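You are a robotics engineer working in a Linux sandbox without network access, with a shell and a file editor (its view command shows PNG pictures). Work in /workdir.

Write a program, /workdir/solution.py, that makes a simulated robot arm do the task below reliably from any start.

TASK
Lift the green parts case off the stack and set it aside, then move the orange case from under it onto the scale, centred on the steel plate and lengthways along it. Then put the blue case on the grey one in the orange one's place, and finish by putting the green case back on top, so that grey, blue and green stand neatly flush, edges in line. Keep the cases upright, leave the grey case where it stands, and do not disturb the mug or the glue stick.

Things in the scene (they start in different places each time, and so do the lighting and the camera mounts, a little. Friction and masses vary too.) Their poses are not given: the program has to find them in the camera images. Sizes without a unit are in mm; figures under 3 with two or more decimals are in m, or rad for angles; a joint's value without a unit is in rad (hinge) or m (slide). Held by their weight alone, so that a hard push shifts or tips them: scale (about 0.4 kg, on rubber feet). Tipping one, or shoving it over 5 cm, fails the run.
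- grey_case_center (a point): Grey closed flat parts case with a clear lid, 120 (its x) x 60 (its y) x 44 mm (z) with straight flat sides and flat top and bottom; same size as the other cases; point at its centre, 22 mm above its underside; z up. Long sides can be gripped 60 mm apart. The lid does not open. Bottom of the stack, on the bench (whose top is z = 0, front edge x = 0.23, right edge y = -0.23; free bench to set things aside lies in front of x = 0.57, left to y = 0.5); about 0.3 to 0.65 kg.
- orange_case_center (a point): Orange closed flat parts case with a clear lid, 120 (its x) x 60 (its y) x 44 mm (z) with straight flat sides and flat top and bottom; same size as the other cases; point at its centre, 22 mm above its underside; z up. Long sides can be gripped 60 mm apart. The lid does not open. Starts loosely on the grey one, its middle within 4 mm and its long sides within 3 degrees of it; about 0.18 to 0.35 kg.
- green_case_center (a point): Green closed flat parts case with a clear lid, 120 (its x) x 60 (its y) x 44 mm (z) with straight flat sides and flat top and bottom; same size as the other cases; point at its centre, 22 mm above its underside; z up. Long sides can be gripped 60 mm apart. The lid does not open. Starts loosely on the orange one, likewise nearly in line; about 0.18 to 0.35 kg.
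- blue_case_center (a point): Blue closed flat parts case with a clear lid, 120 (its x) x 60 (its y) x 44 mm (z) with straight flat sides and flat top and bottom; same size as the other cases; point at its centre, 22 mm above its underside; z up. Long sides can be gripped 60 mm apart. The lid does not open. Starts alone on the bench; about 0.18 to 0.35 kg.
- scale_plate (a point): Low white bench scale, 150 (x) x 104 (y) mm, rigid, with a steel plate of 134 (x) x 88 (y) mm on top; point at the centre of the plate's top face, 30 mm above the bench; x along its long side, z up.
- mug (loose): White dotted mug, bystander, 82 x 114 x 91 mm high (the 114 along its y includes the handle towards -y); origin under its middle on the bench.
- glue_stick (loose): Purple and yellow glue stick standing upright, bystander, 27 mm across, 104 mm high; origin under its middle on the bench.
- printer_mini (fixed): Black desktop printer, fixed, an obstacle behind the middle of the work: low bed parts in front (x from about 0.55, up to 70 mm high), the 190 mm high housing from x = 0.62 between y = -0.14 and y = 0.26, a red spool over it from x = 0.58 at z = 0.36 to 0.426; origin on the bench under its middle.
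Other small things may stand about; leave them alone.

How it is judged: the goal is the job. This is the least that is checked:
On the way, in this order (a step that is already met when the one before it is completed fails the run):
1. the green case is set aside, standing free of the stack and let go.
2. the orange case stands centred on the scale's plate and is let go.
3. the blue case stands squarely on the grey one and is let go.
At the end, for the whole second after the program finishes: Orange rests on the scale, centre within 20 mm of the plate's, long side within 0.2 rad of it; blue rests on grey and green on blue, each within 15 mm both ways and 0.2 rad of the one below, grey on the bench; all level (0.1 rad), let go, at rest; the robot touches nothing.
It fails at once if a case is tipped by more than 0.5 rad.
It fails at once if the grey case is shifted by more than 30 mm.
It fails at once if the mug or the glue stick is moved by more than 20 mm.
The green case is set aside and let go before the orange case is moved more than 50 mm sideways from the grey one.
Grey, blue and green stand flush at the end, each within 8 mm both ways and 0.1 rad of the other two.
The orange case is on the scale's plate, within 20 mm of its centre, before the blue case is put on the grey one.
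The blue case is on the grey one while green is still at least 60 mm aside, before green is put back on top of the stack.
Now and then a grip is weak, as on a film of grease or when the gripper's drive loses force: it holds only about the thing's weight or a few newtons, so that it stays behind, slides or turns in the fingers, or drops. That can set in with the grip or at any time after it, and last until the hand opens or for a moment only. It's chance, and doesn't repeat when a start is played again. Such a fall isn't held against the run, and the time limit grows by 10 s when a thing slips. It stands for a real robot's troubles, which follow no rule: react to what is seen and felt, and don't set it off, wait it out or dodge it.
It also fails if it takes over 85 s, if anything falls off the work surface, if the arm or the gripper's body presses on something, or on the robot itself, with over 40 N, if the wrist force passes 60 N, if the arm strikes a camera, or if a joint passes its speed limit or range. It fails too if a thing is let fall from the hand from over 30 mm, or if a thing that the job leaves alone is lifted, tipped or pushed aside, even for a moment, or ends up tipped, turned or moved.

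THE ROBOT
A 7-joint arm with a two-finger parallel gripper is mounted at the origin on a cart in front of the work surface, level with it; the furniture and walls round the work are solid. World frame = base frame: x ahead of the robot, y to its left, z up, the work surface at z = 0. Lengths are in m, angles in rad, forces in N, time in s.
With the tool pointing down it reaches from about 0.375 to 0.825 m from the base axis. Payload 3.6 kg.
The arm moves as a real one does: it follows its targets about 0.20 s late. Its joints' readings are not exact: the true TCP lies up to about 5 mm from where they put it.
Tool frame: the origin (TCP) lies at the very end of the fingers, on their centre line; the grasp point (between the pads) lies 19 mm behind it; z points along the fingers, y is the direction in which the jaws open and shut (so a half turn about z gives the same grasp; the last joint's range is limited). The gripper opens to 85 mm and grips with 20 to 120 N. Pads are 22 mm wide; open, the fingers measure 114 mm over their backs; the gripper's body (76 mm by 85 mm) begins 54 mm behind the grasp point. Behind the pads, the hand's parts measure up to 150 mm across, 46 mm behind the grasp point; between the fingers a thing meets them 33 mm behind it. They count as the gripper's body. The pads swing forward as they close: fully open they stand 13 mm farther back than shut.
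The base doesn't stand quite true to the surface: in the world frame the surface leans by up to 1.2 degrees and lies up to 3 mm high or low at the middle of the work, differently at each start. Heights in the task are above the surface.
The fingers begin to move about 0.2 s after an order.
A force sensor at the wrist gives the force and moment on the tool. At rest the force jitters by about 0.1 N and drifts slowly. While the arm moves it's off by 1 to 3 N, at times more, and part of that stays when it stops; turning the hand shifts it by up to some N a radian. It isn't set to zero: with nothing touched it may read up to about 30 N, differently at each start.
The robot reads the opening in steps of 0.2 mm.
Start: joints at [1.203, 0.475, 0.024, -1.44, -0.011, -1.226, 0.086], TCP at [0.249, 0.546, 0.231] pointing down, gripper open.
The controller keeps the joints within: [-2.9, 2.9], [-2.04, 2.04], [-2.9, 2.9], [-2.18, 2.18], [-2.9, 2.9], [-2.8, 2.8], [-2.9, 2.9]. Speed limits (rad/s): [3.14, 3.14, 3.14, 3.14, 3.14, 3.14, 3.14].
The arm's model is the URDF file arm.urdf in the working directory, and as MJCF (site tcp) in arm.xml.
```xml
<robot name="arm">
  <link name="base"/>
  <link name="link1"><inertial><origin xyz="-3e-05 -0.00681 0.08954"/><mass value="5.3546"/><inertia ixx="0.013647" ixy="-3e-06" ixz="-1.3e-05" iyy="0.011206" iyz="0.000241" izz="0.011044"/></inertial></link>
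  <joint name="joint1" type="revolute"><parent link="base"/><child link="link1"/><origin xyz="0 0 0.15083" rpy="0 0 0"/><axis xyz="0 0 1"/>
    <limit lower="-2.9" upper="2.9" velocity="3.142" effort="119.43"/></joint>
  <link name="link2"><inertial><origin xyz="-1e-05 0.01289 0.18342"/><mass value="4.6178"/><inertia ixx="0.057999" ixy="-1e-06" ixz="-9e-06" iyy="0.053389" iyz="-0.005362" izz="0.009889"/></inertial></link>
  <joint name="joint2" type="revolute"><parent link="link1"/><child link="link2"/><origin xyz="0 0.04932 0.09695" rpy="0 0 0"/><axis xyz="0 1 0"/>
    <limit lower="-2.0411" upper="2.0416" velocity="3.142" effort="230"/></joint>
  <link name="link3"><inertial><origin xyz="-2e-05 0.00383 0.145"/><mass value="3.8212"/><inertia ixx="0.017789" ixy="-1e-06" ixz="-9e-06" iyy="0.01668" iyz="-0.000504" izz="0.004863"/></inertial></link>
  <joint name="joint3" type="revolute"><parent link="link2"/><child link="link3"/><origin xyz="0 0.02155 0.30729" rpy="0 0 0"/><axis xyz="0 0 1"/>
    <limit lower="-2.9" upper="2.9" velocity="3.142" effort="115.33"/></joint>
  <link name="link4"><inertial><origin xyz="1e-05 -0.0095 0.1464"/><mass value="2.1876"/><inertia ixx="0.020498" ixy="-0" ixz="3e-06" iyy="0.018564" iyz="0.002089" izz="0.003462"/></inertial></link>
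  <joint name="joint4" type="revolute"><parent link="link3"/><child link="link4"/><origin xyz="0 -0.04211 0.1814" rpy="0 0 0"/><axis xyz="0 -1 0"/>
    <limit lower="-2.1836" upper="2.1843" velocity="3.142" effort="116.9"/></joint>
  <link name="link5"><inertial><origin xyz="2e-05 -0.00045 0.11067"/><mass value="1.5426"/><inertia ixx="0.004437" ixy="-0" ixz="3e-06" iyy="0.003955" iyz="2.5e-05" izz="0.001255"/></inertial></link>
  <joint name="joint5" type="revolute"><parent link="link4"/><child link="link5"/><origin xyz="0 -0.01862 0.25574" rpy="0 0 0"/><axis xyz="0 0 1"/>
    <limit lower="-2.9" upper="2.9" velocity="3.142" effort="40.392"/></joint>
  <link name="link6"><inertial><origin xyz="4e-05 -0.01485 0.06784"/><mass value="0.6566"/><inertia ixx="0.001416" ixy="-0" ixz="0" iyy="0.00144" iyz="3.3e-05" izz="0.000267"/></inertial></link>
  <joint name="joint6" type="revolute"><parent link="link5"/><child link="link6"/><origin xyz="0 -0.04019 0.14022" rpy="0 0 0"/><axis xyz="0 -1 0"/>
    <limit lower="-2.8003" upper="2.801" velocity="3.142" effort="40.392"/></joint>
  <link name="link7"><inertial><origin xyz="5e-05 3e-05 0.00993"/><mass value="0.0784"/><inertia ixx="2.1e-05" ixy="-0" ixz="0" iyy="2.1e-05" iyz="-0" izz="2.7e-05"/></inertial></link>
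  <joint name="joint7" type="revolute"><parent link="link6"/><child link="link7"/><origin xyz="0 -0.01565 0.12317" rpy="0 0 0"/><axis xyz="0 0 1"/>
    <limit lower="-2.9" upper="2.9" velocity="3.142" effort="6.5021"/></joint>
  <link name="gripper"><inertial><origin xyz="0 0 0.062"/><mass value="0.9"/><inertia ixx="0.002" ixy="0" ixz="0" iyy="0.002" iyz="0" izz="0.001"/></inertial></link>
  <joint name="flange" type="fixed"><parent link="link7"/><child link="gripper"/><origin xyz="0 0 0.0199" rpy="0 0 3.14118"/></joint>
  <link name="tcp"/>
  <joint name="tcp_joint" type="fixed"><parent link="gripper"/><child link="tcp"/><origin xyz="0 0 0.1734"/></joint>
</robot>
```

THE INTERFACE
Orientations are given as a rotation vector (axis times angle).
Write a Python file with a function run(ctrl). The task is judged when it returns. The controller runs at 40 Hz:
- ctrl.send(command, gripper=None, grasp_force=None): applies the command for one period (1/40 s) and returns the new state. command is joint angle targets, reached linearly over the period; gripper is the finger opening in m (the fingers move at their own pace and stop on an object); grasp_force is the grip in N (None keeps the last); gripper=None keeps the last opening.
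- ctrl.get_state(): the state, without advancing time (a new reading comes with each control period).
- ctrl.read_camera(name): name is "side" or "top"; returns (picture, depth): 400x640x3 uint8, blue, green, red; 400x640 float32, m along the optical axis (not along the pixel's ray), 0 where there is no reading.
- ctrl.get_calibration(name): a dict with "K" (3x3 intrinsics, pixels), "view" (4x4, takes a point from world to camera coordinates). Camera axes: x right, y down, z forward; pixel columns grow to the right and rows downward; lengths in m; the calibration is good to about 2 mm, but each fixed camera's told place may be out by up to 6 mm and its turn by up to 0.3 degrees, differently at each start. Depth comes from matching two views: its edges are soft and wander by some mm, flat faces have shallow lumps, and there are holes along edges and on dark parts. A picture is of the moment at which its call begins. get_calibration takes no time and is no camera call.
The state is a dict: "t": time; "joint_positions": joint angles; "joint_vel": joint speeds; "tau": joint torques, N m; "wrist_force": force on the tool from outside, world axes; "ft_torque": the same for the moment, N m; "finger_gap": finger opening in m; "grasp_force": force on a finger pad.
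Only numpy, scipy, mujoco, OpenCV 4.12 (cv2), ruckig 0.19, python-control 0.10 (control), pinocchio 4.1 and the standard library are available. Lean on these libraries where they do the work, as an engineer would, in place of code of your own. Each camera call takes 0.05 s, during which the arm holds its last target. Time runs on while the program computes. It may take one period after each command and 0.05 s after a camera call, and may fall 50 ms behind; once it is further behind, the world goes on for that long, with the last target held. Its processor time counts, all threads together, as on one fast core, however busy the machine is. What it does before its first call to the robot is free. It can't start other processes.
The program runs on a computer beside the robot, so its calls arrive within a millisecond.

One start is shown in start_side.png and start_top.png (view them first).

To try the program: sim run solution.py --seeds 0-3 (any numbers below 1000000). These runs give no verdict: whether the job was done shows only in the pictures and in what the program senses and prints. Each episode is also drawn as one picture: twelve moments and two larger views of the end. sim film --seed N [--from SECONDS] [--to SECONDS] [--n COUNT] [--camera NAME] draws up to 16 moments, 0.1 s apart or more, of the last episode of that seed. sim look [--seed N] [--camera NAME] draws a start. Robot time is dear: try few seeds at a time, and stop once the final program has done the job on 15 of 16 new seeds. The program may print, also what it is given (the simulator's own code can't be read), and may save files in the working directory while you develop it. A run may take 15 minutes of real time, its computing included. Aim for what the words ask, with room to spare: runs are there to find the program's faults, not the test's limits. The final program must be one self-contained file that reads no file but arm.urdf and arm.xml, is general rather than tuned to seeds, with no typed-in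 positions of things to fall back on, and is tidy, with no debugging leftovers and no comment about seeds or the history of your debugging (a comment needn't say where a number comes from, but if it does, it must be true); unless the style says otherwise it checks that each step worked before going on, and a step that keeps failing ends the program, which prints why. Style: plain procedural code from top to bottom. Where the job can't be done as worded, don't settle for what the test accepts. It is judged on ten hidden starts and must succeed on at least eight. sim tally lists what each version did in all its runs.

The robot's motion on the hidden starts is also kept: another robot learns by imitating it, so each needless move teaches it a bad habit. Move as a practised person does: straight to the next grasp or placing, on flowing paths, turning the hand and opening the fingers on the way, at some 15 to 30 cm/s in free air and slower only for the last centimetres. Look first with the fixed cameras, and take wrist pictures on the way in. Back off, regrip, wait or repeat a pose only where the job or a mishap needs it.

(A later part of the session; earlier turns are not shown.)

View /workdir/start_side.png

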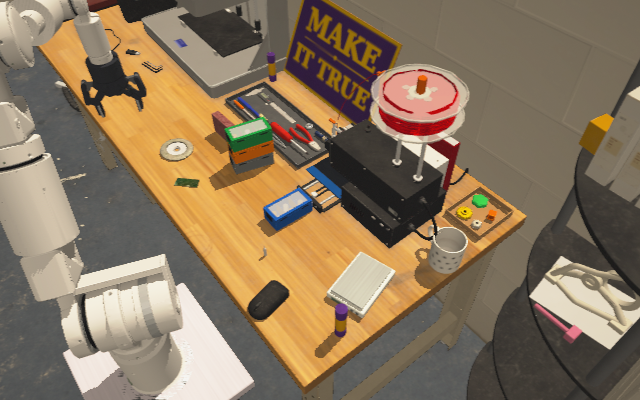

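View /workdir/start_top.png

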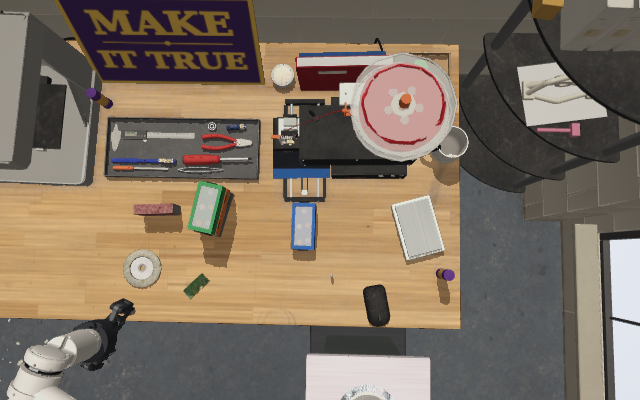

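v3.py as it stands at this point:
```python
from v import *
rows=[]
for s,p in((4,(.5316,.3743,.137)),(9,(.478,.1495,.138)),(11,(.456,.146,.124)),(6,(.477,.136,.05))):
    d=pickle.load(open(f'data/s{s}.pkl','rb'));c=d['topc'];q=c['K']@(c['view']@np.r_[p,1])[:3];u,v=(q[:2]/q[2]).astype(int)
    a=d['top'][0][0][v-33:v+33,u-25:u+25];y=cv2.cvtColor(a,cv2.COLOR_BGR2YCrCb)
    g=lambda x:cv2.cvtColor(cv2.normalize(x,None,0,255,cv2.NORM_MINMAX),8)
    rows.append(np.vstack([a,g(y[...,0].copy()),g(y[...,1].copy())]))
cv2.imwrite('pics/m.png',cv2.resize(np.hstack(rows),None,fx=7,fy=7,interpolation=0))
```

```bash
cd /workdir; rm data/proto.pkl; cat > solution.py <<'E'
"""Swap the orange case in the stack for the blue one and put the orange one on the scale.

Poses are 4x4 matrices at a thing's centre in the bench frame: the world frame, tilted and
raised so that the bench top is z = 0. The hand always points straight down at the bench,
so its place is the vector (x, y, z, yaw) of the TCP.
"""
from collections import Counter
from types import SimpleNamespace

import cv2
import mujoco
import numpy as np
from scipy.spatial.transform import Rotation

cv2.setNumThreads(1)

# The scene
CASE = np.array([0.120, 0.060, 0.044])
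LID = np.array([0.100, 0.044])              # the pale window in a case's top
SCALE = np.array([0.150, 0.104, 0.030])
CASES = ("grey", "orange", "blue", "green")
SIZE = {**dict.fromkeys(CASES, CASE), "scale": SCALE}
BENCH_LOW, BENCH_HIGH = np.array([0.23, -0.23]), np.array([0.57, 0.50])
MAP_ORIGIN, MAP_CELL, MAP_SHAPE = np.array([0.20, -0.30]), 0.0025, (200, 380)

# Vision
CAMERAS = ("top", "side")
HUE = {"orange": (5, 17), "green": (45, 88), "blue": (96, 128)}
TINT = {"green": (0, 1, -1), "blue": (1, 0, -1),     # BGR weights: high on the rim, low on the lid
        "orange": (-0.3, -0.7, 1), "grey": (0, -0.5, -0.5)}
FIT_STEP = np.array([0.004] * 3 + [0.07] * 3)        # x, y, z, roll, pitch, yaw
CLEARLY_SEEN, PARTLY_SEEN = 0.65, 0.25               # share of the lid's outline that matches

# Motion
PERIOD = 0.025
CRUISE, CREEP = 0.28, 0.010
ACCELERATION = 0.9
TURN_RADIUS = 0.18                          # path length that one radian of yaw counts for
MIN_REACH = 0.418                           # the elbow's limit with the TCP at bench height
OPEN, NARROW = 0.085, 0.073
GRIP_FORCE = 30.0
GRIP_DEPTH = 0.013                          # TCP below the centre of a gripped case
TOUCH_FORCE, LEVELLING_FORCE, BUMP_FORCE = 3.5, 18.0, 18.0
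HOVER = 0.035                               # height at which the straight descent of a case begins

# How near its goal a case must stand (m each way, rad), and how often a step may be tried
ASIDE, CENTRED, FLUSH = (0.020, 0.25), (0.011, 0.11), (0.0055, 0.06)
MAX_TRIES = 5

MODEL = mujoco.MjModel.from_xml_path("arm.xml")
DATA = mujoco.MjData(MODEL)
DOWN = np.diag([1.0, -1.0, -1.0, 1.0])
MOVING_JOINTS = [0, 1, 3, 4, 5, 6]


class StepFailed(Exception):
    """The job cannot go on; the message says why."""


# ---------------------------------------------------------------- geometry

def make_pose(position, yaw=0.0):
    pose = np.eye(4)
    pose[:2, :2] = [[np.cos(yaw), -np.sin(yaw)], [np.sin(yaw), np.cos(yaw)]]
    pose[:3, 3] = position
    return pose


def yaw_of(pose):
    return np.arctan2(pose[1, 0], pose[0, 0])


def tilt_of(pose):
    return np.arccos(min(pose[2, 2], 1.0))


def half_turn(angle):
    """The equal angle nearest zero, for things that are the same after half a turn."""
    return (angle + np.pi / 2) % np.pi - np.pi / 2


def transform(pose, points):
    return points @ pose[:3, :3].T + pose[:3, 3]


def lattice(*axes):
    return np.stack(np.meshgrid(*axes, indexing="ij"), -1).reshape(-1, len(axes))


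def patch(length, width, z, spacing=0.01):
    """Points that fill a level rectangle about the z axis."""
    return lattice(*[np.linspace(-s / 2, s / 2, round(s / spacing) + 1) for s in (length, width)], [z])


def spread(points, places):
    """The xy of the points when carried to each (x, y, ..., yaw) of places."""
    cos, sin = np.cos(places[:, -1:]), np.sin(places[:, -1:])
    return np.stack([places[:, :1] + cos * points[:, 0] - sin * points[:, 1],
                     places[:, 1:2] + sin * points[:, 0] + cos * points[:, 1]], -1)


def within(pose, size, xy):
    """Which xy lie in the rectangle of that size about the pose."""
    local = abs((xy - pose[:2, 3]) @ pose[:2, :2])
    return (local[..., 0] < size[0] / 2) & (local[..., 1] < size[1] / 2)


def stands_at(pose, goal, tolerance):
    error = np.linalg.inv(goal) @ pose
    return (abs(error[:2, 3]).max() < tolerance[0] and abs(half_turn(yaw_of(error))) < tolerance[1]
            and abs(error[2, 3]) < 0.01 and tilt_of(pose) < 0.1)


def on_top_of(pose, size):
    return make_pose(pose[:3, 3] + [0, 0, (size[2] + CASE[2]) / 2], yaw_of(pose))


# ---------------------------------------------------------------- vision

def take_shot(robot, camera):
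    picture, depth = robot.ctrl.read_camera(camera)
    calibration = robot.calibration[camera]
    return SimpleNamespace(picture=picture, depth=cv2.medianBlur(depth, 5),
                           K=calibration["K"], view=calibration["view"])


def eye_of(shot):
    return np.linalg.inv(shot.view)[:3, 3]


def point_cloud(shot):
    rows, cols = np.indices(shot.depth.shape)
    K, z = shot.K, shot.depth
    points = np.dstack([(cols - K[0, 2]) / K[0, 0] * z, (rows - K[1, 2]) / K[1, 1] * z, z])
    return cv2.transform(points.astype(np.float32), np.linalg.inv(shot.view)[:3])


def project(shot, points):
    pixels = transform(shot.K @ shot.view[:3], points).astype(np.float32)
    return pixels[..., :2] / pixels[..., 2:]


def sample(image, shot, points):
    """The image's values at the pixels that show a 2-D array of points."""
    return cv2.remap(image, project(shot, points), None, cv2.INTER_NEAREST)


def slide_to_height(shot, points, z):
    """Move points along their lines of sight to the height z."""
    eye = eye_of(shot)
    return eye + (points - eye) * (z - eye[2]) / (points[..., 2:] - eye[2])


def fit_plane(points, bands):
    """(a, b, c) of z = a x + b y + c, fitted to the points inside ever narrower bands."""
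    basis = np.c_[points[:, :2], np.ones(len(points))]
    plane = np.array([0, 0, np.median(points[:, 2])])
    for band in bands:
        near = abs(basis @ plane - points[:, 2]) < band
        plane = np.linalg.lstsq(basis[near], points[near, 2], rcond=None)[0]
    return plane


def plane_pose(plane):
    pose = make_pose([0, 0, plane[2]])
    pose[:3, :3] = Rotation.from_rotvec(np.arctan([plane[1], -plane[0], 0])).as_matrix()
    return pose


def over_bench(points, margin):
    return within(make_pose([*(BENCH_LOW + BENCH_HIGH) / 2, 0]),
                  BENCH_HIGH - BENCH_LOW + 2 * margin, points[..., :2])


def raised_blobs(cloud, mask):
    """The points of each sizeable patch of the mask that stands above the bench, largest first."""
    mask = mask & (cloud[..., 2] > 0.015) & (cloud[..., 2] < 0.17) & over_bench(cloud, 0.04)
    mask = cv2.morphologyEx(mask.astype(np.uint8), cv2.MORPH_OPEN, np.ones((2, 2)))
    _, labels, stats, _ = cv2.connectedComponentsWithStats(cv2.dilate(mask, np.ones((3, 3))))
    areas = stats[1:, cv2.CC_STAT_AREA]
    points, labels = cloud[mask > 0], labels[mask > 0]
    return [points[labels == k + 1] for k in np.argsort(-areas)[:4] if areas[k] > 150]


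def outline(size, grow):
    """Points round a rectangle on a case's top: 16 on each long side, then 8 on each end."""
    a, b, top = size[0] / 2, size[1] / 2, CASE[2] / 2
    sides = lattice([b + grow, -b - grow], np.linspace(-0.92, 0.92, 16) * a, [top])[:, [1, 0, 2]]
    return np.r_[sides, lattice([a + grow, -a - grow], np.linspace(-0.8, 0.8, 8) * b, [top])]


def fit_case(shot, name, pose, reach):
    """Fit the rim round a case's lid to the picture, coarse to fine.

    reach is how far to search along and about each of the case's axes.
    Returns the best pose and the share of the lid's outline that shows there.
    """
    tint = cv2.transform(shot.picture.astype(np.float32), np.float32([TINT[name]]))
    counts = np.ceil(np.array(reach) / FIT_STEP)
    for fineness, gap in ((1, 0.003), (0.5, 0.002), (0.3, 0.002), (0.2, 0.002), (0.1, 0.002)):
        steps = lattice(*[np.arange(-n, n + 1) for n in counts]) * FIT_STEP * fineness
        trials = np.tile(np.eye(4), (len(steps), 1, 1))
        trials[:, :3, :3] = Rotation.from_rotvec(steps[:, 3:]).as_matrix()
        trials[:, :3, 3] = steps[:, :3]
        probes = np.r_[outline(LID, gap), outline(CASE, -gap), outline(LID, -gap), outline(CASE, gap)]
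        cameras = np.float32(shot.K @ shot.view[:3] @ pose @ trials).transpose(1, 0, 2)
        u, v, w = cameras @ np.float32(np.c_[probes, np.ones(len(probes))]).T
        on_rim, off_rim = np.split(cv2.remap(tint, u / w, v / w, cv2.INTER_LINEAR), 2, axis=1)
        contrast = on_rim - off_rim
        best = np.tanh(contrast / 60).sum(axis=1).argmax()
        pose = pose @ trials[best]
        counts = np.minimum(counts, 1)
    sides, one_end, other_end, _ = np.split(contrast[best] > 15, [32, 40, 48])
    return pose, min(sides.mean(), max(one_end.mean(), other_end.mean()))


def locate_case(shots, name, guess, needed, reach=0.012):
    """The pose of a case that stands near the guess, or None if no shot shows it there."""
    found = []
    for shot in shots:
        pose, share = fit_case(shot, name, guess, (reach, reach, 0, 0, 0, 0.1))
        lid = transform(pose, patch(*LID, CASE[2] / 2))
        depth_agrees = abs(sample(shot.depth, shot, lid[None]) - transform(shot.view, lid)[:, 2]) < 0.02
        if share >= needed and depth_agrees.mean() >= needed / 2:
            found.append(pose)
    return midway(found[0], found[-1]) if found else None


def midway(first, second):
    step = np.linalg.inv(first) @ second
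    return first @ make_pose(step[:3, 3] / 2, half_turn(yaw_of(step)) / 2)


def find_case(shot, name):
    """Search the whole bench for a case, level or leaning; None if it is not clearly seen."""
    hue, saturation, _ = cv2.split(cv2.cvtColor(shot.picture, cv2.COLOR_BGR2HSV))
    least = 150 if name == "orange" else 65         # the wood is a paler orange
    cloud = point_cloud(shot)
    lid_to_centre = make_pose([0, 0, -CASE[2] / 2])
    levels = CASE[2] + np.array([0, SCALE[2], CASE[2], SCALE[2] + CASE[2], 2 * CASE[2]])
    for points in raised_blobs(cloud, (hue > HUE[name][0]) & (hue < HUE[name][1]) & (saturation > least)):
        middle = np.percentile(points[:, :2], [5, 95], axis=0).mean(axis=0)
        guess = make_pose([*middle, np.percentile(points[:, 2], 80)]) @ lid_to_centre
        pose, _ = fit_case(shot, name, guess, (0.028, 0.028, 0, 0, 0, np.pi / 2))
        lid = sample(cloud, shot, transform(pose, patch(*0.85 * LID, CASE[2] / 2, 0.003))[None])[0]
        slope = plane_pose(fit_plane(lid, (0.025, 0.010, 0.006)))
        height = np.median(lid[:, 2])
        level = levels[abs(levels - height).argmin()]
        flat = tilt_of(slope) < 0.15 and abs(level - height) < 0.006
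        top = make_pose(slide_to_height(shot, pose[:3, 3] + [0, 0, CASE[2] / 2], level if flat else height),
                        half_turn(yaw_of(pose)))
        if not flat:
            top[:3, :3] = slope[:3, :3] @ top[:3, :3]
        pose = locate_case([shot], name, top @ lid_to_centre, CLEARLY_SEEN)
        if pose is not None:
            return pose
    return None


def find_scale(shot):
    """The pose of the low, colourless slab that has the scale's size, or None."""
    _, saturation, value = cv2.split(cv2.cvtColor(shot.picture, cv2.COLOR_BGR2HSV))
    cloud = point_cloud(shot)
    for points in raised_blobs(cloud, (saturation < 60) & (value > 90) & (cloud[..., 2] < 0.045)):
        top = slide_to_height(shot, points, np.median(points[:, 2]))
        centre, sides, angle = cv2.minAreaRect(np.float32(top[:, :2]))
        if abs(np.sort(sides)[::-1] - SCALE[:2]).max() < 0.02:
            return make_pose([*centre, SCALE[2] / 2], half_turn(np.radians(angle + 90 * (sides[0] < sides[1]))))
    return None


def look_around(robot, scene, skip=None):
    """Measure every uncovered case afresh; returns the names of those that did not show."""
    shots = [take_shot(robot, camera) for camera in CAMERAS]
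    unseen = []
    for name in CASES:
        if name != skip and not is_covered(scene, name):
            pose = locate_case(shots, name, scene.poses[name], CLEARLY_SEEN)
            if pose is None:
                unseen.append(name)
            else:
                scene.poses[name] = pose
                scene.measured.add(name)
    return unseen


# ---------------------------------------------------------------- the map of the bench

def map_points():
    cells = np.indices(MAP_SHAPE).transpose(1, 2, 0)
    return np.dstack([MAP_ORIGIN + cells * MAP_CELL, np.zeros(MAP_SHAPE)])


def map_cells(xy):
    cells = np.clip(np.rint((xy - MAP_ORIGIN) / MAP_CELL).astype(int), 0, np.array(MAP_SHAPE) - 1)
    return cells[..., 0], cells[..., 1]


def map_bystanders(shot, poses):
    """The height map of all but the arm and the things whose poses are known."""
    cloud = point_cloud(shot)
    ignored = np.uint8((cloud[..., 2] > 0.205) & (shot.depth > 0))
    for name, pose in poses.items():
        corners = transform(pose, lattice(*[(-s / 2, s / 2) for s in SIZE[name]]))
        cv2.fillConvexPoly(ignored, cv2.convexHull(np.int32(np.rint(project(shot, corners)))), 1)
    points = cloud[(cv2.dilate(ignored, np.ones((13, 13))) == 0) & (shot.depth > 0) & (cloud[..., 2] > 0.010)]
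    heights = np.zeros(MAP_SHAPE, np.float32)
    np.maximum.at(heights, map_cells(points[:, :2]), points[:, 2])
    heights[[0, -1]] = heights[:, [0, -1]] = 0      # the border collects what lies off the map
    return cv2.morphologyEx(heights, cv2.MORPH_CLOSE, np.ones((3, 3)))


def heights_at(scene, xy, skip):
    heights = scene.bystanders[map_cells(xy)]
    for name, pose in scene.poses.items():
        if name != skip:
            top = pose[2, 3] + abs(pose[2, :3]) @ SIZE[name] / 2
            heights = np.maximum(heights, top * within(pose, SIZE[name], xy))
    return heights


def is_covered(scene, name):
    pose = scene.poses[name]
    lid = transform(pose, patch(*LID, 0))[:, :2]
    return any(scene.poses[other][2, 3] > pose[2, 3] + CASE[2] / 2 and within(scene.poses[other], CASE, lid).any()
               for other in CASES)


def hand_underside(opening, margin):
    """Points under the fingers and the knuckles, relative to the TCP."""
    return np.r_[patch(0.022 + 2 * margin, opening + 0.029 + 2 * margin, 0.003),
                 patch(0.040 + 2 * margin, opening + 0.065 + 2 * margin, 0.045)]


def lowest_heights(scene, underside, places, skip=None):
    """For each place of the hand, the TCP height at which the underside would touch something."""
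    return (heights_at(scene, spread(underside, places), skip) - underside[:, 2]).max(axis=1)


def choose_aside_spot(shot, scene):
    """A bare spot near the stack that leaves the hand room there and at the other things."""
    ground = map_points()
    hue, saturation, _ = cv2.split(np.float32(sample(cv2.cvtColor(shot.picture, cv2.COLOR_BGR2HSV), shot, ground)))
    bench = over_bench(ground, 0)
    wood = (abs(hue - np.median(hue[bench])) < 7) & (saturation > 0.6 * np.median(saturation[bench]))
    bare = bench & wood & (heights_at(scene, ground[..., :2], None) == 0)
    unused = bare.copy()
    for name in ("grey", "blue", "scale"):
        unused &= ~within(scene.poses[name], (0.06, 0.14), ground[..., :2])

    stack = scene.poses["green"]
    spots = lattice(*[np.arange(low, high, 0.01) for low, high in zip(BENCH_LOW, BENCH_HIGH)],
                    yaw_of(stack) + np.linspace(-0.5, 0.5, 5))
    spots = spots[(np.hypot(spots[:, 0], spots[:, 1]) > MIN_REACH + 0.012) & unused[map_cells(spots[:, :2])]]
    room = np.full(len(spots), 0.03)
    for free, footprint in ((unused, patch(*CASE[:2], 0, 0.015)), (bare, patch(0.04, 0.14, 0, 0.02))):
        distance = cv2.distanceTransform(np.uint8(free), cv2.DIST_L2, 5) * MAP_CELL
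        room = np.minimum(room, distance[map_cells(spread(footprint, spots))].min(axis=1))
    effort = np.linalg.norm(spots[:, :2] - stack[:2, 3], axis=1) + 0.05 * abs(spots[:, 2] - yaw_of(stack))
    roomy = room > 0.012
    if not roomy.any():
        raise StepFailed("there is no free spot on the bench for the green case")
    x, y, yaw = spots[roomy][(effort - 6 * room)[roomy].argmin()]
    return make_pose([x, y, CASE[2] / 2], yaw)


def survey(robot):
    """Set up the bench frame, bring the two cameras into agreement and find the things."""
    top, side = shots = [take_shot(robot, camera) for camera in CAMERAS]
    planes = []
    for shot in shots:
        cloud = point_cloud(shot)[::2, ::2]
        planes.append(fit_plane(cloud[over_bench(cloud, -0.015) & (abs(cloud[..., 2]) < 0.03)], (0.015, 0.008, 0.005)))
        shot.view = shot.view @ plane_pose(planes[-1])
    robot.bench = plane_pose(np.mean(planes, axis=0))

    poses = {"green": find_case(top, "green"), "blue": find_case(top, "blue"), "scale": find_scale(top)}
    missing = [name for name, pose in poses.items() if pose is None]
    if missing:
        raise StepFailed("the top camera does not show: " + ", ".join(missing))
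    from_side = locate_case([side], "green", poses["green"], CLEARLY_SEEN, reach=0.028)
    if from_side is None:
        raise StepFailed("the side camera does not show the stack")
    halfway = make_pose((from_side - poses["green"])[:3, 3] / 2)
    robot.calibration["top"]["view"] = top.view = top.view @ np.linalg.inv(halfway)
    robot.calibration["side"]["view"] = side.view @ halfway
    poses = {name: halfway @ pose for name, pose in poses.items()}
    poses["orange"] = make_pose([0, 0, -CASE[2]]) @ poses["green"]
    poses["grey"] = make_pose([0, 0, -CASE[2]]) @ poses["orange"]

    scene = SimpleNamespace(poses=poses, bystanders=map_bystanders(top, poses), measured={"green", "blue"})
    scene.bench_spots = {"green": choose_aside_spot(top, scene), "blue": poses["blue"]}
    return scene


# ---------------------------------------------------------------- the arm

def tcp_pose(joints):
    DATA.qpos[:] = joints
    mujoco.mj_kinematics(MODEL, DATA)
    pose = make_pose(DATA.site("tcp").xpos)
    pose[:3, :3] = DATA.site("tcp").xmat.reshape(3, 3)
    return pose


def solve_joints(goal, joints):
    joints, jacobian = joints.copy(), np.zeros((6, 7))
    for _ in range(3):
        pose = tcp_pose(joints)
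        mujoco.mj_comPos(MODEL, DATA)
        mujoco.mj_jacSite(MODEL, DATA, jacobian[:3], jacobian[3:], MODEL.site("tcp").id)
        error = np.r_[(goal - pose)[:3, 3], Rotation.from_matrix(goal[:3, :3] @ pose[:3, :3].T).as_rotvec()]
        joints[MOVING_JOINTS] += np.linalg.solve(jacobian[:, MOVING_JOINTS], error)
    if np.any(abs(joints) > MODEL.jnt_range[:, 1] - 0.005):
        raise StepFailed("the next move lies outside the arm's range")
    return joints


def hand_place(robot):
    """Where the joint readings put the hand."""
    pose = np.linalg.inv(robot.bench) @ tcp_pose(robot.ctrl.get_state()["joint_positions"])
    return np.r_[pose[:3, 3], yaw_of(pose)]


def command(robot, place, opening=None):
    robot.target = np.array(place)
    robot.joints = solve_joints(robot.bench @ make_pose(place[:3], place[3]) @ DOWN, robot.joints)
    robot.state = robot.ctrl.send(robot.joints, opening, GRIP_FORCE)


def wait_for(robot, condition, timeout):
    """Hold still until the state meets the condition; returns whether it did."""
    robot.state = robot.ctrl.get_state()
    deadline = robot.state["t"] + timeout
    while not condition(robot.state) and robot.state["t"] < deadline:
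        command(robot, robot.target)
    return condition(robot.state)


def case_between_fingers(state):
    return -0.003 < state["finger_gap"] - CASE[1] < 0.006


def plan_arch(scene, start, end, rise, drop, underside, skip=None):
    """A path straight up by rise, over what lies between in a low arch, and straight down by drop."""
    first, last = start + [0, 0, rise, 0], end + [0, 0, drop, 0]
    distance = np.linalg.norm((end - start)[:2])
    t = np.linspace(0, 1, 61)
    arch = first + np.outer(3 * t**2 - 2 * t**3, last - first)
    bulges = np.array([3 * t * (1 - t)**2, 3 * t**2 * (1 - t)])
    options = lattice(*[np.sqrt(0.007 * distance) + np.arange(0, 0.25, 0.01)] * 2)
    checked = slice(8, -8, 2)
    floor = lowest_heights(scene, underside, arch[checked], skip) + 0.018
    shortfall = np.maximum(floor - arch[checked, 2] - options @ bulges[:, checked], 0).max(axis=1)
    arch[:, 2] += options[(np.linalg.norm(options, axis=1) + 100 * shortfall).argmin()] @ bulges
    return np.r_[np.linspace(start, first, 15), arch, np.linspace(last, end, 25)]


def time_path(path, end_speed=0.0, landing=ACCELERATION):
    """One target for each period along the path: slower in bends, braking at the rate landing."""
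    metric = [1, 1, 1, TURN_RADIUS]
    path = path[np.r_[True, np.linalg.norm(np.diff(path * metric, axis=0), axis=1) > 1e-6]]
    s = np.r_[0, np.cumsum(np.linalg.norm(np.diff(path * metric, axis=0), axis=1))]
    bend = np.linalg.norm(np.gradient(np.gradient(path * metric, s, axis=0), s, axis=0), axis=1)
    squared = np.minimum(CRUISE**2, 1.3 * ACCELERATION / (bend + 1e-9))
    squared = np.minimum(squared, end_speed**2 + 2 * landing * (s[-1] - s))
    squared[0] = 0
    gain = 2 * ACCELERATION * s
    squared = np.minimum.accumulate(squared - gain) + gain
    squared = np.minimum.accumulate((squared + gain)[::-1])[::-1] - gain
    speed = np.sqrt(np.maximum(squared, 0))
    times = np.r_[0, np.cumsum(2 * np.diff(s) / (speed[1:] + speed[:-1]))]
    ticks = np.linspace(0, times[-1], int(times[-1] / PERIOD) + 2)[1:]
    return np.column_stack([np.interp(ticks, times, column) for column in path.T])


def pull_up(robot, step):
    """Brake a move that advances by step each period, and rise clear."""
    robot.target[2] = max(robot.target[2], hand_place(robot)[2])
    for share in np.linspace(1, 0, 9)[1:]:
        command(robot, robot.target + share * np.array([step[0], step[1], 0.006, step[3]]))


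def follow(robot, targets, carrying=False, opening=None):
    """Run through the targets, opening the fingers on the way; False if a carried case is lost."""
    start = robot.target
    for count, target in enumerate(targets):
        step = target - robot.target
        command(robot, target, opening if count > len(targets) / 3 else None)
        if carrying and not case_between_fingers(robot.state):
            pull_up(robot, step)
            return False
        if np.linalg.norm(robot.state["wrist_force"] - robot.free_force) > BUMP_FORCE:
            here = hand_place(robot)
            if np.linalg.norm((here - start)[:3]) > 0.005:
                robot.target = here
                pull_up(robot, -step / 2)
                raise StepFailed("the hand met something on its way")
    return True


def move_straight(robot, end, carrying=False):
    return follow(robot, time_path(np.linspace(robot.target, end, 40)), carrying)


def move_empty(robot, scene, end, drop, opening):
    """Take the empty hand out from round what it straddles and over to end."""
    floor = lowest_heights(scene, hand_underside(NARROW, 0), robot.target[None])[0]
    rise = max(floor + 0.003 - robot.target[2], 0)
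    path = plan_arch(scene, robot.target, end, rise, drop, hand_underside(OPEN, 0.008) + [0, 0, 0.006])
    follow(robot, time_path(path, 0.015, 0.2), opening=opening)


def touch_down(robot, end, speed, creep_height, force):
    """Lower the held case towards end until its support pushes back; False if it is lost."""
    start = robot.target
    braking = speed**2 / (2 * max(start[2] - end[2] - creep_height, 0.004))
    loads = [robot.state["wrist_force"][2]]
    while robot.target[2] > end[2] - 0.009:
        share = min(len(loads) * PERIOD / 0.35, 1)
        target = start + (end - start) * share**2 * (3 - 2 * share)
        to_go = max(robot.target[2] - end[2] - creep_height, 0)
        target[2] = robot.target[2] - PERIOD * np.sqrt(CREEP**2 + 2 * braking * to_go)
        command(robot, target)
        if not case_between_fingers(robot.state):
            pull_up(robot, np.zeros(4))
            return False
        loads.append(robot.state["wrist_force"][2])
        height = hand_place(robot)[2]
        expected = height < end[2] + creep_height + 0.002
        if loads[-1] - np.median(loads[:30]) > (force if expected else max(force, 10.0)):
            command(robot, np.r_[target[:2], height, target[3]])
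            break
    return True


# ---------------------------------------------------------------- handling a case

def choose_grasp(robot, scene, name):
    """The hand's place and opening: central, deep and wide unless a neighbour is in the way."""
    pose = scene.poses[name]
    if tilt_of(pose) > 0.7 or is_covered(scene, name):
        raise StepFailed(f"the {name} case lies tipped over or under another one")
    bearing = np.arctan2(pose[1, 3], pose[0, 3])
    preferred = np.clip(robot.target[3], bearing - 0.3, bearing + 0.3)
    yaw = preferred + half_turn(yaw_of(pose) - preferred)
    shifts = lattice([0, 0.015, -0.015, 0.03, -0.03, 0.042, -0.042], [0], [0, 0.006, 0.012, 0.019])
    shifts = shifts[np.argsort(abs(shifts) @ [1, 0, 2])]
    places = np.c_[transform(make_pose(pose[:3, 3] - [0, 0, GRIP_DEPTH], yaw), shifts), np.full(len(shifts), yaw)]
    for place in places[np.hypot(places[:, 0], places[:, 1]) > MIN_REACH]:
        for opening in (OPEN, NARROW):
            fits = opening > CASE[1] + CASE[2] * abs(pose[2, 1]) / 2 + 0.008
            if fits and place[2] >= lowest_heights(scene, hand_underside(opening, 0.003), place[None], name)[0]:
                return place, opening
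    raise StepFailed(f"the fingers cannot get round the {name} case where it lies")


def grasp(robot, scene, name):
    """Grip a case; returns its pose relative to the hand, or None if the grip did not take."""
    place, opening = choose_grasp(robot, scene, name)
    move_empty(robot, scene, place, CASE[2], opening)
    robot.free_force = robot.state["wrist_force"]
    command(robot, place, 0.0)
    look_around(robot, scene, skip=name)
    if not wait_for(robot, lambda state: case_between_fingers(state) and state["grasp_force"] > GRIP_FORCE / 2, 0.7):
        return None

    # The jaws centre the case, so any sideways offset that the camera reports is an error
    # between camera and arm. It is taken out once, at the stack, where it matters most.
    here = hand_place(robot)
    hand = make_pose(here[:3], here[3])
    seen = locate_case([take_shot(robot, "side")], name, scene.poses[name], PARTLY_SEEN)
    if seen is not None:
        scene.poses[name] = seen
    along, across, up = transform(np.linalg.inv(hand), scene.poses[name][:3, 3])
    if seen is not None and not robot.aligned:
        robot.bench = robot.bench @ make_pose(-across * hand[:3, 1])
        robot.target[:3] += across * hand[:3, 1]
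        robot.aligned = True
    return make_pose([along, 0, up])


def place_for(robot, goal, grip):
    """The hand's place that puts the held case at the goal."""
    bearing = np.arctan2(goal[1, 3], goal[0, 3])
    preferred = np.clip(robot.target[3], bearing - 0.3, bearing + 0.3)
    yaw = preferred + half_turn(yaw_of(goal) - preferred)
    return np.r_[(make_pose(goal[:3, 3], yaw) @ np.linalg.inv(grip))[:3, 3], yaw]


def carry(robot, scene, name, goal, grip, sag=0.0):
    """Bring the held case over the goal, already on its way down; False if it is lost."""
    load = transform(grip, patch(CASE[0] + 0.02, CASE[1] + 0.03, -CASE[2] / 2 - sag))
    hover = place_for(robot, goal, grip) + [0, 0, HOVER + sag, 0]
    path = plan_arch(scene, robot.target, hover, 0.015, 0, np.r_[load, hand_underside(CASE[1], 0.008)], name)
    return follow(robot, time_path(path, 0.08), carrying=True)


def measure_slip(robot, name, grip):
    """How far the held case's lowest edge has sunk in the fingers, and by what angle it has turned."""
    here = hand_place(robot)
    shot = take_shot(robot, "side")
    expected = make_pose(here[:3], here[3]) @ grip
    pose, share = fit_case(shot, name, expected @ make_pose([0, 0, -0.012]), (0.004, 0.004, 0.016, 0, 0.55, 0))
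    if share < PARTLY_SEEN:
        return HOVER, 0.0
    # One camera cannot tell a shift along its line of sight, so read that as sinking.
    shift, sight = (pose - expected)[:3, 3], pose[:3, 3] - eye_of(shot)
    sunk = sight[2] * (shift[:2] @ sight[:2]) / (sight[:2] @ sight[:2]) - shift[2]
    return max(sunk + CASE[0] / 2 * abs(pose[2, 0]), 0), tilt_of(pose)


def set_down(robot, scene, name, goal, tolerance, grip):
    """Carry the gripped case to the goal and stand it there; False if it is lost on the way."""
    if not carry(robot, scene, name, goal, grip):
        return False
    sag, tilt = measure_slip(robot, name, grip)
    if tilt > 0.15 and goal[2, 3] > 1.4 * CASE[2]:
        print(f"The {name} case has turned in the fingers: levelling it on the bench.")
        goal, tolerance = scene.bench_spots[name], ASIDE
        pull_up(robot, np.zeros(4))
        if not carry(robot, scene, name, goal, grip, sag):
            return False
    force = LEVELLING_FORCE if tilt > 0.08 else TOUCH_FORCE
    if not touch_down(robot, place_for(robot, goal, grip), 0.075, sag + 0.004, force):
        return False

    seen = locate_case([take_shot(robot, "side")], name, goal, PARTLY_SEEN, reach=0.02)
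    if seen is not None and not stands_at(seen, goal, 0.7 * np.array(tolerance)):
        print(f"The {name} case came down off its mark: shifting it.")
        end = robot.target + np.r_[(goal - seen)[:3, 3], half_turn(yaw_of(goal) - yaw_of(seen))]
        hop = plan_arch(scene, robot.target, end + [0, 0, 0.004, 0], 0.003, 0, patch(0, 0, 1), name)
        if not (follow(robot, time_path(hop, CREEP, 0.05), carrying=True)
                and touch_down(robot, end, 0, 0.004, TOUCH_FORCE)):
            return False
    scene.poses[name] = goal
    return True


def release(robot, scene, name):
    """Let go of a case and see where it stands; False if it is not there."""
    command(robot, robot.target, NARROW)
    look_around(robot, scene, skip=name)
    if not wait_for(robot, lambda state: state["finger_gap"] > CASE[1] + 0.005, 1.5):
        raise StepFailed("the fingers do not open")
    seen = locate_case([take_shot(robot, "side")], name, scene.poses[name], PARTLY_SEEN)
    if seen is not None:
        scene.poses[name] = seen
    return seen is not None


def clear_view(robot, scene, y):
    """Move the arm to the left of y, where it hides that part of the bench from neither camera."""
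    move_empty(robot, scene, np.array([MIN_REACH, min(y + 0.22, 0.55), 0.18, robot.target[3]]), 0, OPEN)


def find_again(robot, scene, name):
    """Find a case that got away, and any other that it may have pushed."""
    command(robot, robot.target, NARROW)
    wait_for(robot, lambda state: state["finger_gap"] > NARROW - 0.003 and abs(state["joint_vel"]).max() < 0.02, 1.0)
    pose = find_case(take_shot(robot, "side"), name)
    if pose is not None and tilt_of(pose) < 1e-3:
        scene.poses[name] = pose
        if stands_at(pose, robot.picked_from, ASIDE) or not look_around(robot, scene, skip=name):
            return
    clear_view(robot, scene, max(robot.target[1], robot.lost_at[1]))
    shots = [take_shot(robot, camera) for camera in CAMERAS]
    pose = search(shots, name)
    if pose is None:
        raise StepFailed(f"the {name} case is nowhere to be seen standing upright")
    scene.poses[name] = pose
    for other in look_around(robot, scene, skip=name):
        pose = search(shots, other) if other in HUE else None
        if pose is not None:
            scene.poses[other] = pose


def search(shots, name):
    for shot in shots:
        pose = find_case(shot, name)
        if pose is not None:
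            return pose
    return None


def move_case(robot, scene, name, goal, tolerance):
    """One try at moving a case; afterwards the scene holds where it really is."""
    robot.picked_from = scene.poses[name]
    if abs(scene.poses[name][2, 0]) > 0.15 and name in scene.bench_spots:
        goal, tolerance = scene.bench_spots[name], ASIDE
    grip = grasp(robot, scene, name)
    if grip is None:
        print(f"The grip on the {name} case did not take.")
    elif not set_down(robot, scene, name, goal, tolerance, grip):
        print(f"The {name} case slipped out of the fingers.")
        robot.lost_at = hand_place(robot)
        find_again(robot, scene, name)
        return
    if not release(robot, scene, name):
        print(f"The {name} case is not where it was let go.")
        robot.lost_at = hand_place(robot)
        find_again(robot, scene, name)


# ---------------------------------------------------------------- the job

def next_step(scene):
    """The first step still to do, as (its wording, case, goal, tolerance); None when all are done."""
    poses = scene.poses
    on_scale, on_grey = on_top_of(poses["scale"], SCALE), on_top_of(poses["grey"], CASE)
    orange_done = stands_at(poses["orange"], on_scale, CENTRED)
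    blue_done = stands_at(poses["blue"], on_grey, FLUSH)
    if not (orange_done and blue_done or stands_at(poses["green"], scene.bench_spots["green"], ASIDE)):
        return "setting green aside", "green", scene.bench_spots["green"], ASIDE
    if not orange_done:
        return "putting orange on the scale", "orange", on_scale, CENTRED
    if not blue_done:
        return "putting blue on grey", "blue", on_grey, FLUSH
    in_line = on_top_of(on_grey, CASE), on_top_of(poses["blue"], CASE)
    if not all(stands_at(poses["green"], goal, FLUSH) for goal in in_line):
        return "putting green on blue", "green", midway(*in_line), FLUSH
    return None


def do_job(robot):
    scene = survey(robot)
    robot.target = hand_place(robot)
    tries = Counter()
    while (step := next_step(scene)) is not None:
        wording, name, goal, tolerance = step
        tries[wording] += 1
        if tries[wording] > MAX_TRIES:
            raise StepFailed(f"{wording} failed {MAX_TRIES} times")
        if name == "blue" and "grey" not in scene.measured:
            clear_view(robot, scene, goal[1, 3])
            look_around(robot, scene)
            continue
        move_case(robot, scene, name, goal, tolerance)
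        if next_step(scene) is None:
            move_straight(robot, robot.target + [0, 0, 0.08, 0])
            wait_for(robot, lambda state: abs(state["joint_vel"]).max() < 0.1, 0.5)
            look_around(robot, scene)


def run(ctrl):
    state = ctrl.get_state()
    robot = SimpleNamespace(ctrl=ctrl, state=state, joints=np.array(state["joint_positions"]),
                            free_force=state["wrist_force"], aligned=False,
                            calibration={camera: dict(ctrl.get_calibration(camera)) for camera in CAMERAS})
    try:
        do_job(robot)
    except StepFailed as reason:
        print(f"Stopped: {reason}.")
    else:
        print("Done: orange is on the scale; grey, blue and green stand flush.")
E
cat > t2.py <<'E'
from solution import *
import pickle,time
np.set_printoptions(precision=1,suppress=True,linewidth=200)
class C:
    def __init__(s,d): s.d=d
    def read_camera(s,n): return s.d[n][0]
f=lambda p:None if p is None else np.r_[p[:3,3]*1e3,np.degrees(yaw_of(p)),np.degrees(tilt_of(p))]
T=[]
for s in range(12):
    d=pickle.load(open(f'data/s{s}.pkl','rb'))
    r=SimpleNamespace(ctrl=C(d),calibration={n:dict(d[n+'c']) for n in CAMERAS},target=np.zeros(4))
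    t=time.time();sc=survey(r);t=time.time()-t
    top,side=[take_shot(r,c) for c in CAMERAS]
    t2=time.time();un=look_around(r,sc);t2=time.time()-t2
    print(s,*[f(sc.poses[k]) for k in('green','blue','scale')],f(sc.bench_spots['green']),round(t,2),round(t2,3),un)
    print('    side',f(find_case(side,'green')),f(find_case(side,'blue')),[(choose_grasp(r,sc,n)[0][:3]*1e3-f(sc.poses[n])[:3],choose_grasp(r,sc,n)[1]) for n in('green','blue')])
    im=sample(top.picture,top,map_points());im[sc.bystanders>0,2]=255
    im[map_cells(transform(sc.bench_spots['green'],np.r_[patch(.12,.06,0,.005),patch(.02,.114,0,.005)])[:,:2])]=(0,90,0)
    im[map_cells(transform(sc.poses['scale'],outline([.134,.088],0))[:,:2])]=(255,0,0)
    T.append(cv2.resize(im[::-1,::-1],None,fx=1.7,fy=1.7))
cv2.imwrite('pics/m.png',np.vstack([np.hstack(T[i:i+3]) for i in range(0,12,3)]))
E
python t2.py
```

View /workdir/pics/m.png

```text
0 [503.9 -88.7 110.  -17.4   0. ] [475.8 124.7  22.   16.4   0. ] [481.6 379.   15.  -14.5   0. ] [360.  250.   22.  -17.6   0. ] 0.13 0.013 []
    side [504.  -88.9 110.  -17.2   0. ] [474.9 124.9  22.   16.4   0. ] [(array([  0.,   0., -13.]), 0.085), (array([  0.,   0., -13.]), 0.085)]
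1 [474.2 143.2 110.   16.8   0. ] [508.9 407.2  22.    1.2   0. ] [ 509.  -148.5   15.    -1.8    0. ] [410.  270.   22.   17.2   0. ] 0.1 0.012 []
    side [474.3 143.4 110.   16.8   0. ] [508.6 405.6  22.    0.8   0. ] [(array([  0.,   0., -13.]), 0.085), (array([  0.,   0., -13.]), 0.085)]
2 [474.2 154.4 110.  -17.6   0. ] [501.  408.2  22.   15.8   0. ] [ 485.1 -114.6   15.   -15.9    0. ] [350.  260.   22.  -17.6   0. ] 0.1 0.013 []
    side [473.9 154.7 110.  -17.6   0. ] [500.3 407.6  22.   15.6   0. ] [(array([  0.,   0., -13.]), 0.085), (array([  0.,   0., -13.]), 0.085)]
3 [469.7 143.3 110.   -0.8   0. ] [485.9 366.7  22.    0.    0. ] [ 527.6 -148.9   15.   -12.     0. ] [430.   10.   22.   -0.8   0. ] 0.09 0.013 []
    side [469.7 143.3 110.   -0.8   0. ] [486.4 366.1  22.    0.4   0. ] [(array([  0.,   0., -13.]), 0.085), (array([  0.,   0., -13.]), 0.085)]
4 [526.7 375.6 110.  -10.6   0. ] [462.3 131.   22.    5.4   0. ] [481.5 -78.1  15.  -11.3   0. ] [450.  260.   22.  -10.8   0. ] 0.1 0.013 []
    side [526.7 375.9 110.  -10.    0. ] [463.2 129.8  22.    5.6   0. ] [(array([  0.,   0., -13.]), 0.085), (array([  0.,   0., -13.]), 0.085)]
5 [464.7 166.3 110.   -3.    0. ] [490.  375.4  22.    0.4   0. ] [ 483.7 -127.5   15.    10.2    0. ] [440.   50.   22.   -3.2   0. ] 0.09 0.013 []
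    side [464.7 166.  110.   -3.2   0. ] [489.5 374.7  22.    0.8   0. ] [(array([  0.,   0., -13.]), 0.085), (array([  0.,   0., -13.]), 0.085)]
6 [544.4 -88.7 110.   15.4   0. ] [478.5 138.5  22.  -17.6   0. ] [510.1 404.8  15.  -12.7   0. ] [460.   10.   22.   15.6   0. ] 0.09 0.012 []
    side [544.  -88.6 110.   15.2   0. ] [478.4 138.5  22.  -17.6   0. ] [(array([  0.,   0., -13.]), 0.085), (array([  0.,   0., -13.]), 0.085)]
7 [479.3 159.4 110.   -4.2   0. ] [503.  385.3  22.   17.4   0. ] [526.7 -87.2  15.    1.5   0. ] [360.  270.   22.   -4.4   0. ] 0.1 0.013 []
    side [479.3 159.3 110.   -4.    0. ] [503.  384.   22.   17.6   0. ] [(array([  0.,   0., -13.]), 0.085), (array([  0.,   0., -13.]), 0.085)]
8 [ 481.1 -120.4  110.     1.4    0. ] [471.  123.6  22.    9.4   0. ] [522.2 379.6  15.   -4.8   0. ] [460.    0.   22.    1.6   0. ] 0.1 0.012 []
    side [ 481.7 -122.7  107.8    1.5    9.7] [470.8 124.1  22.    9.2   0. ] [(array([  0.,   0., -13.]), 0.085), (array([  0.,   0., -13.]), 0.085)]
9 [476.1 151.6 110.   -0.2   0. ] [493.8 393.7  22.    9.8   0. ] [511.9 -94.4  15.    1.7   0. ] [350.  250.   22.   -0.4   0. ] 0.1 0.013 []
    side [476.2 151.8 110.    0.    0. ] [492.8 394.5  22.   10.    0. ] [(array([  0.,   0., -13.]), 0.085), (array([  0.,   0., -13.]), 0.085)]
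Traceback (most recent call last):
  File "/workdir/t2.py", line 12, in <module>
    t=time.time();sc=survey(r);t=time.time()-t
                     ~~~~~~^^^
  File "/workdir/solution.py", line 380, in survey
    raise StepFailed("the top camera does not show: " + ", ".join(missing))
solution.StepFailed: the top camera does not show: green
```

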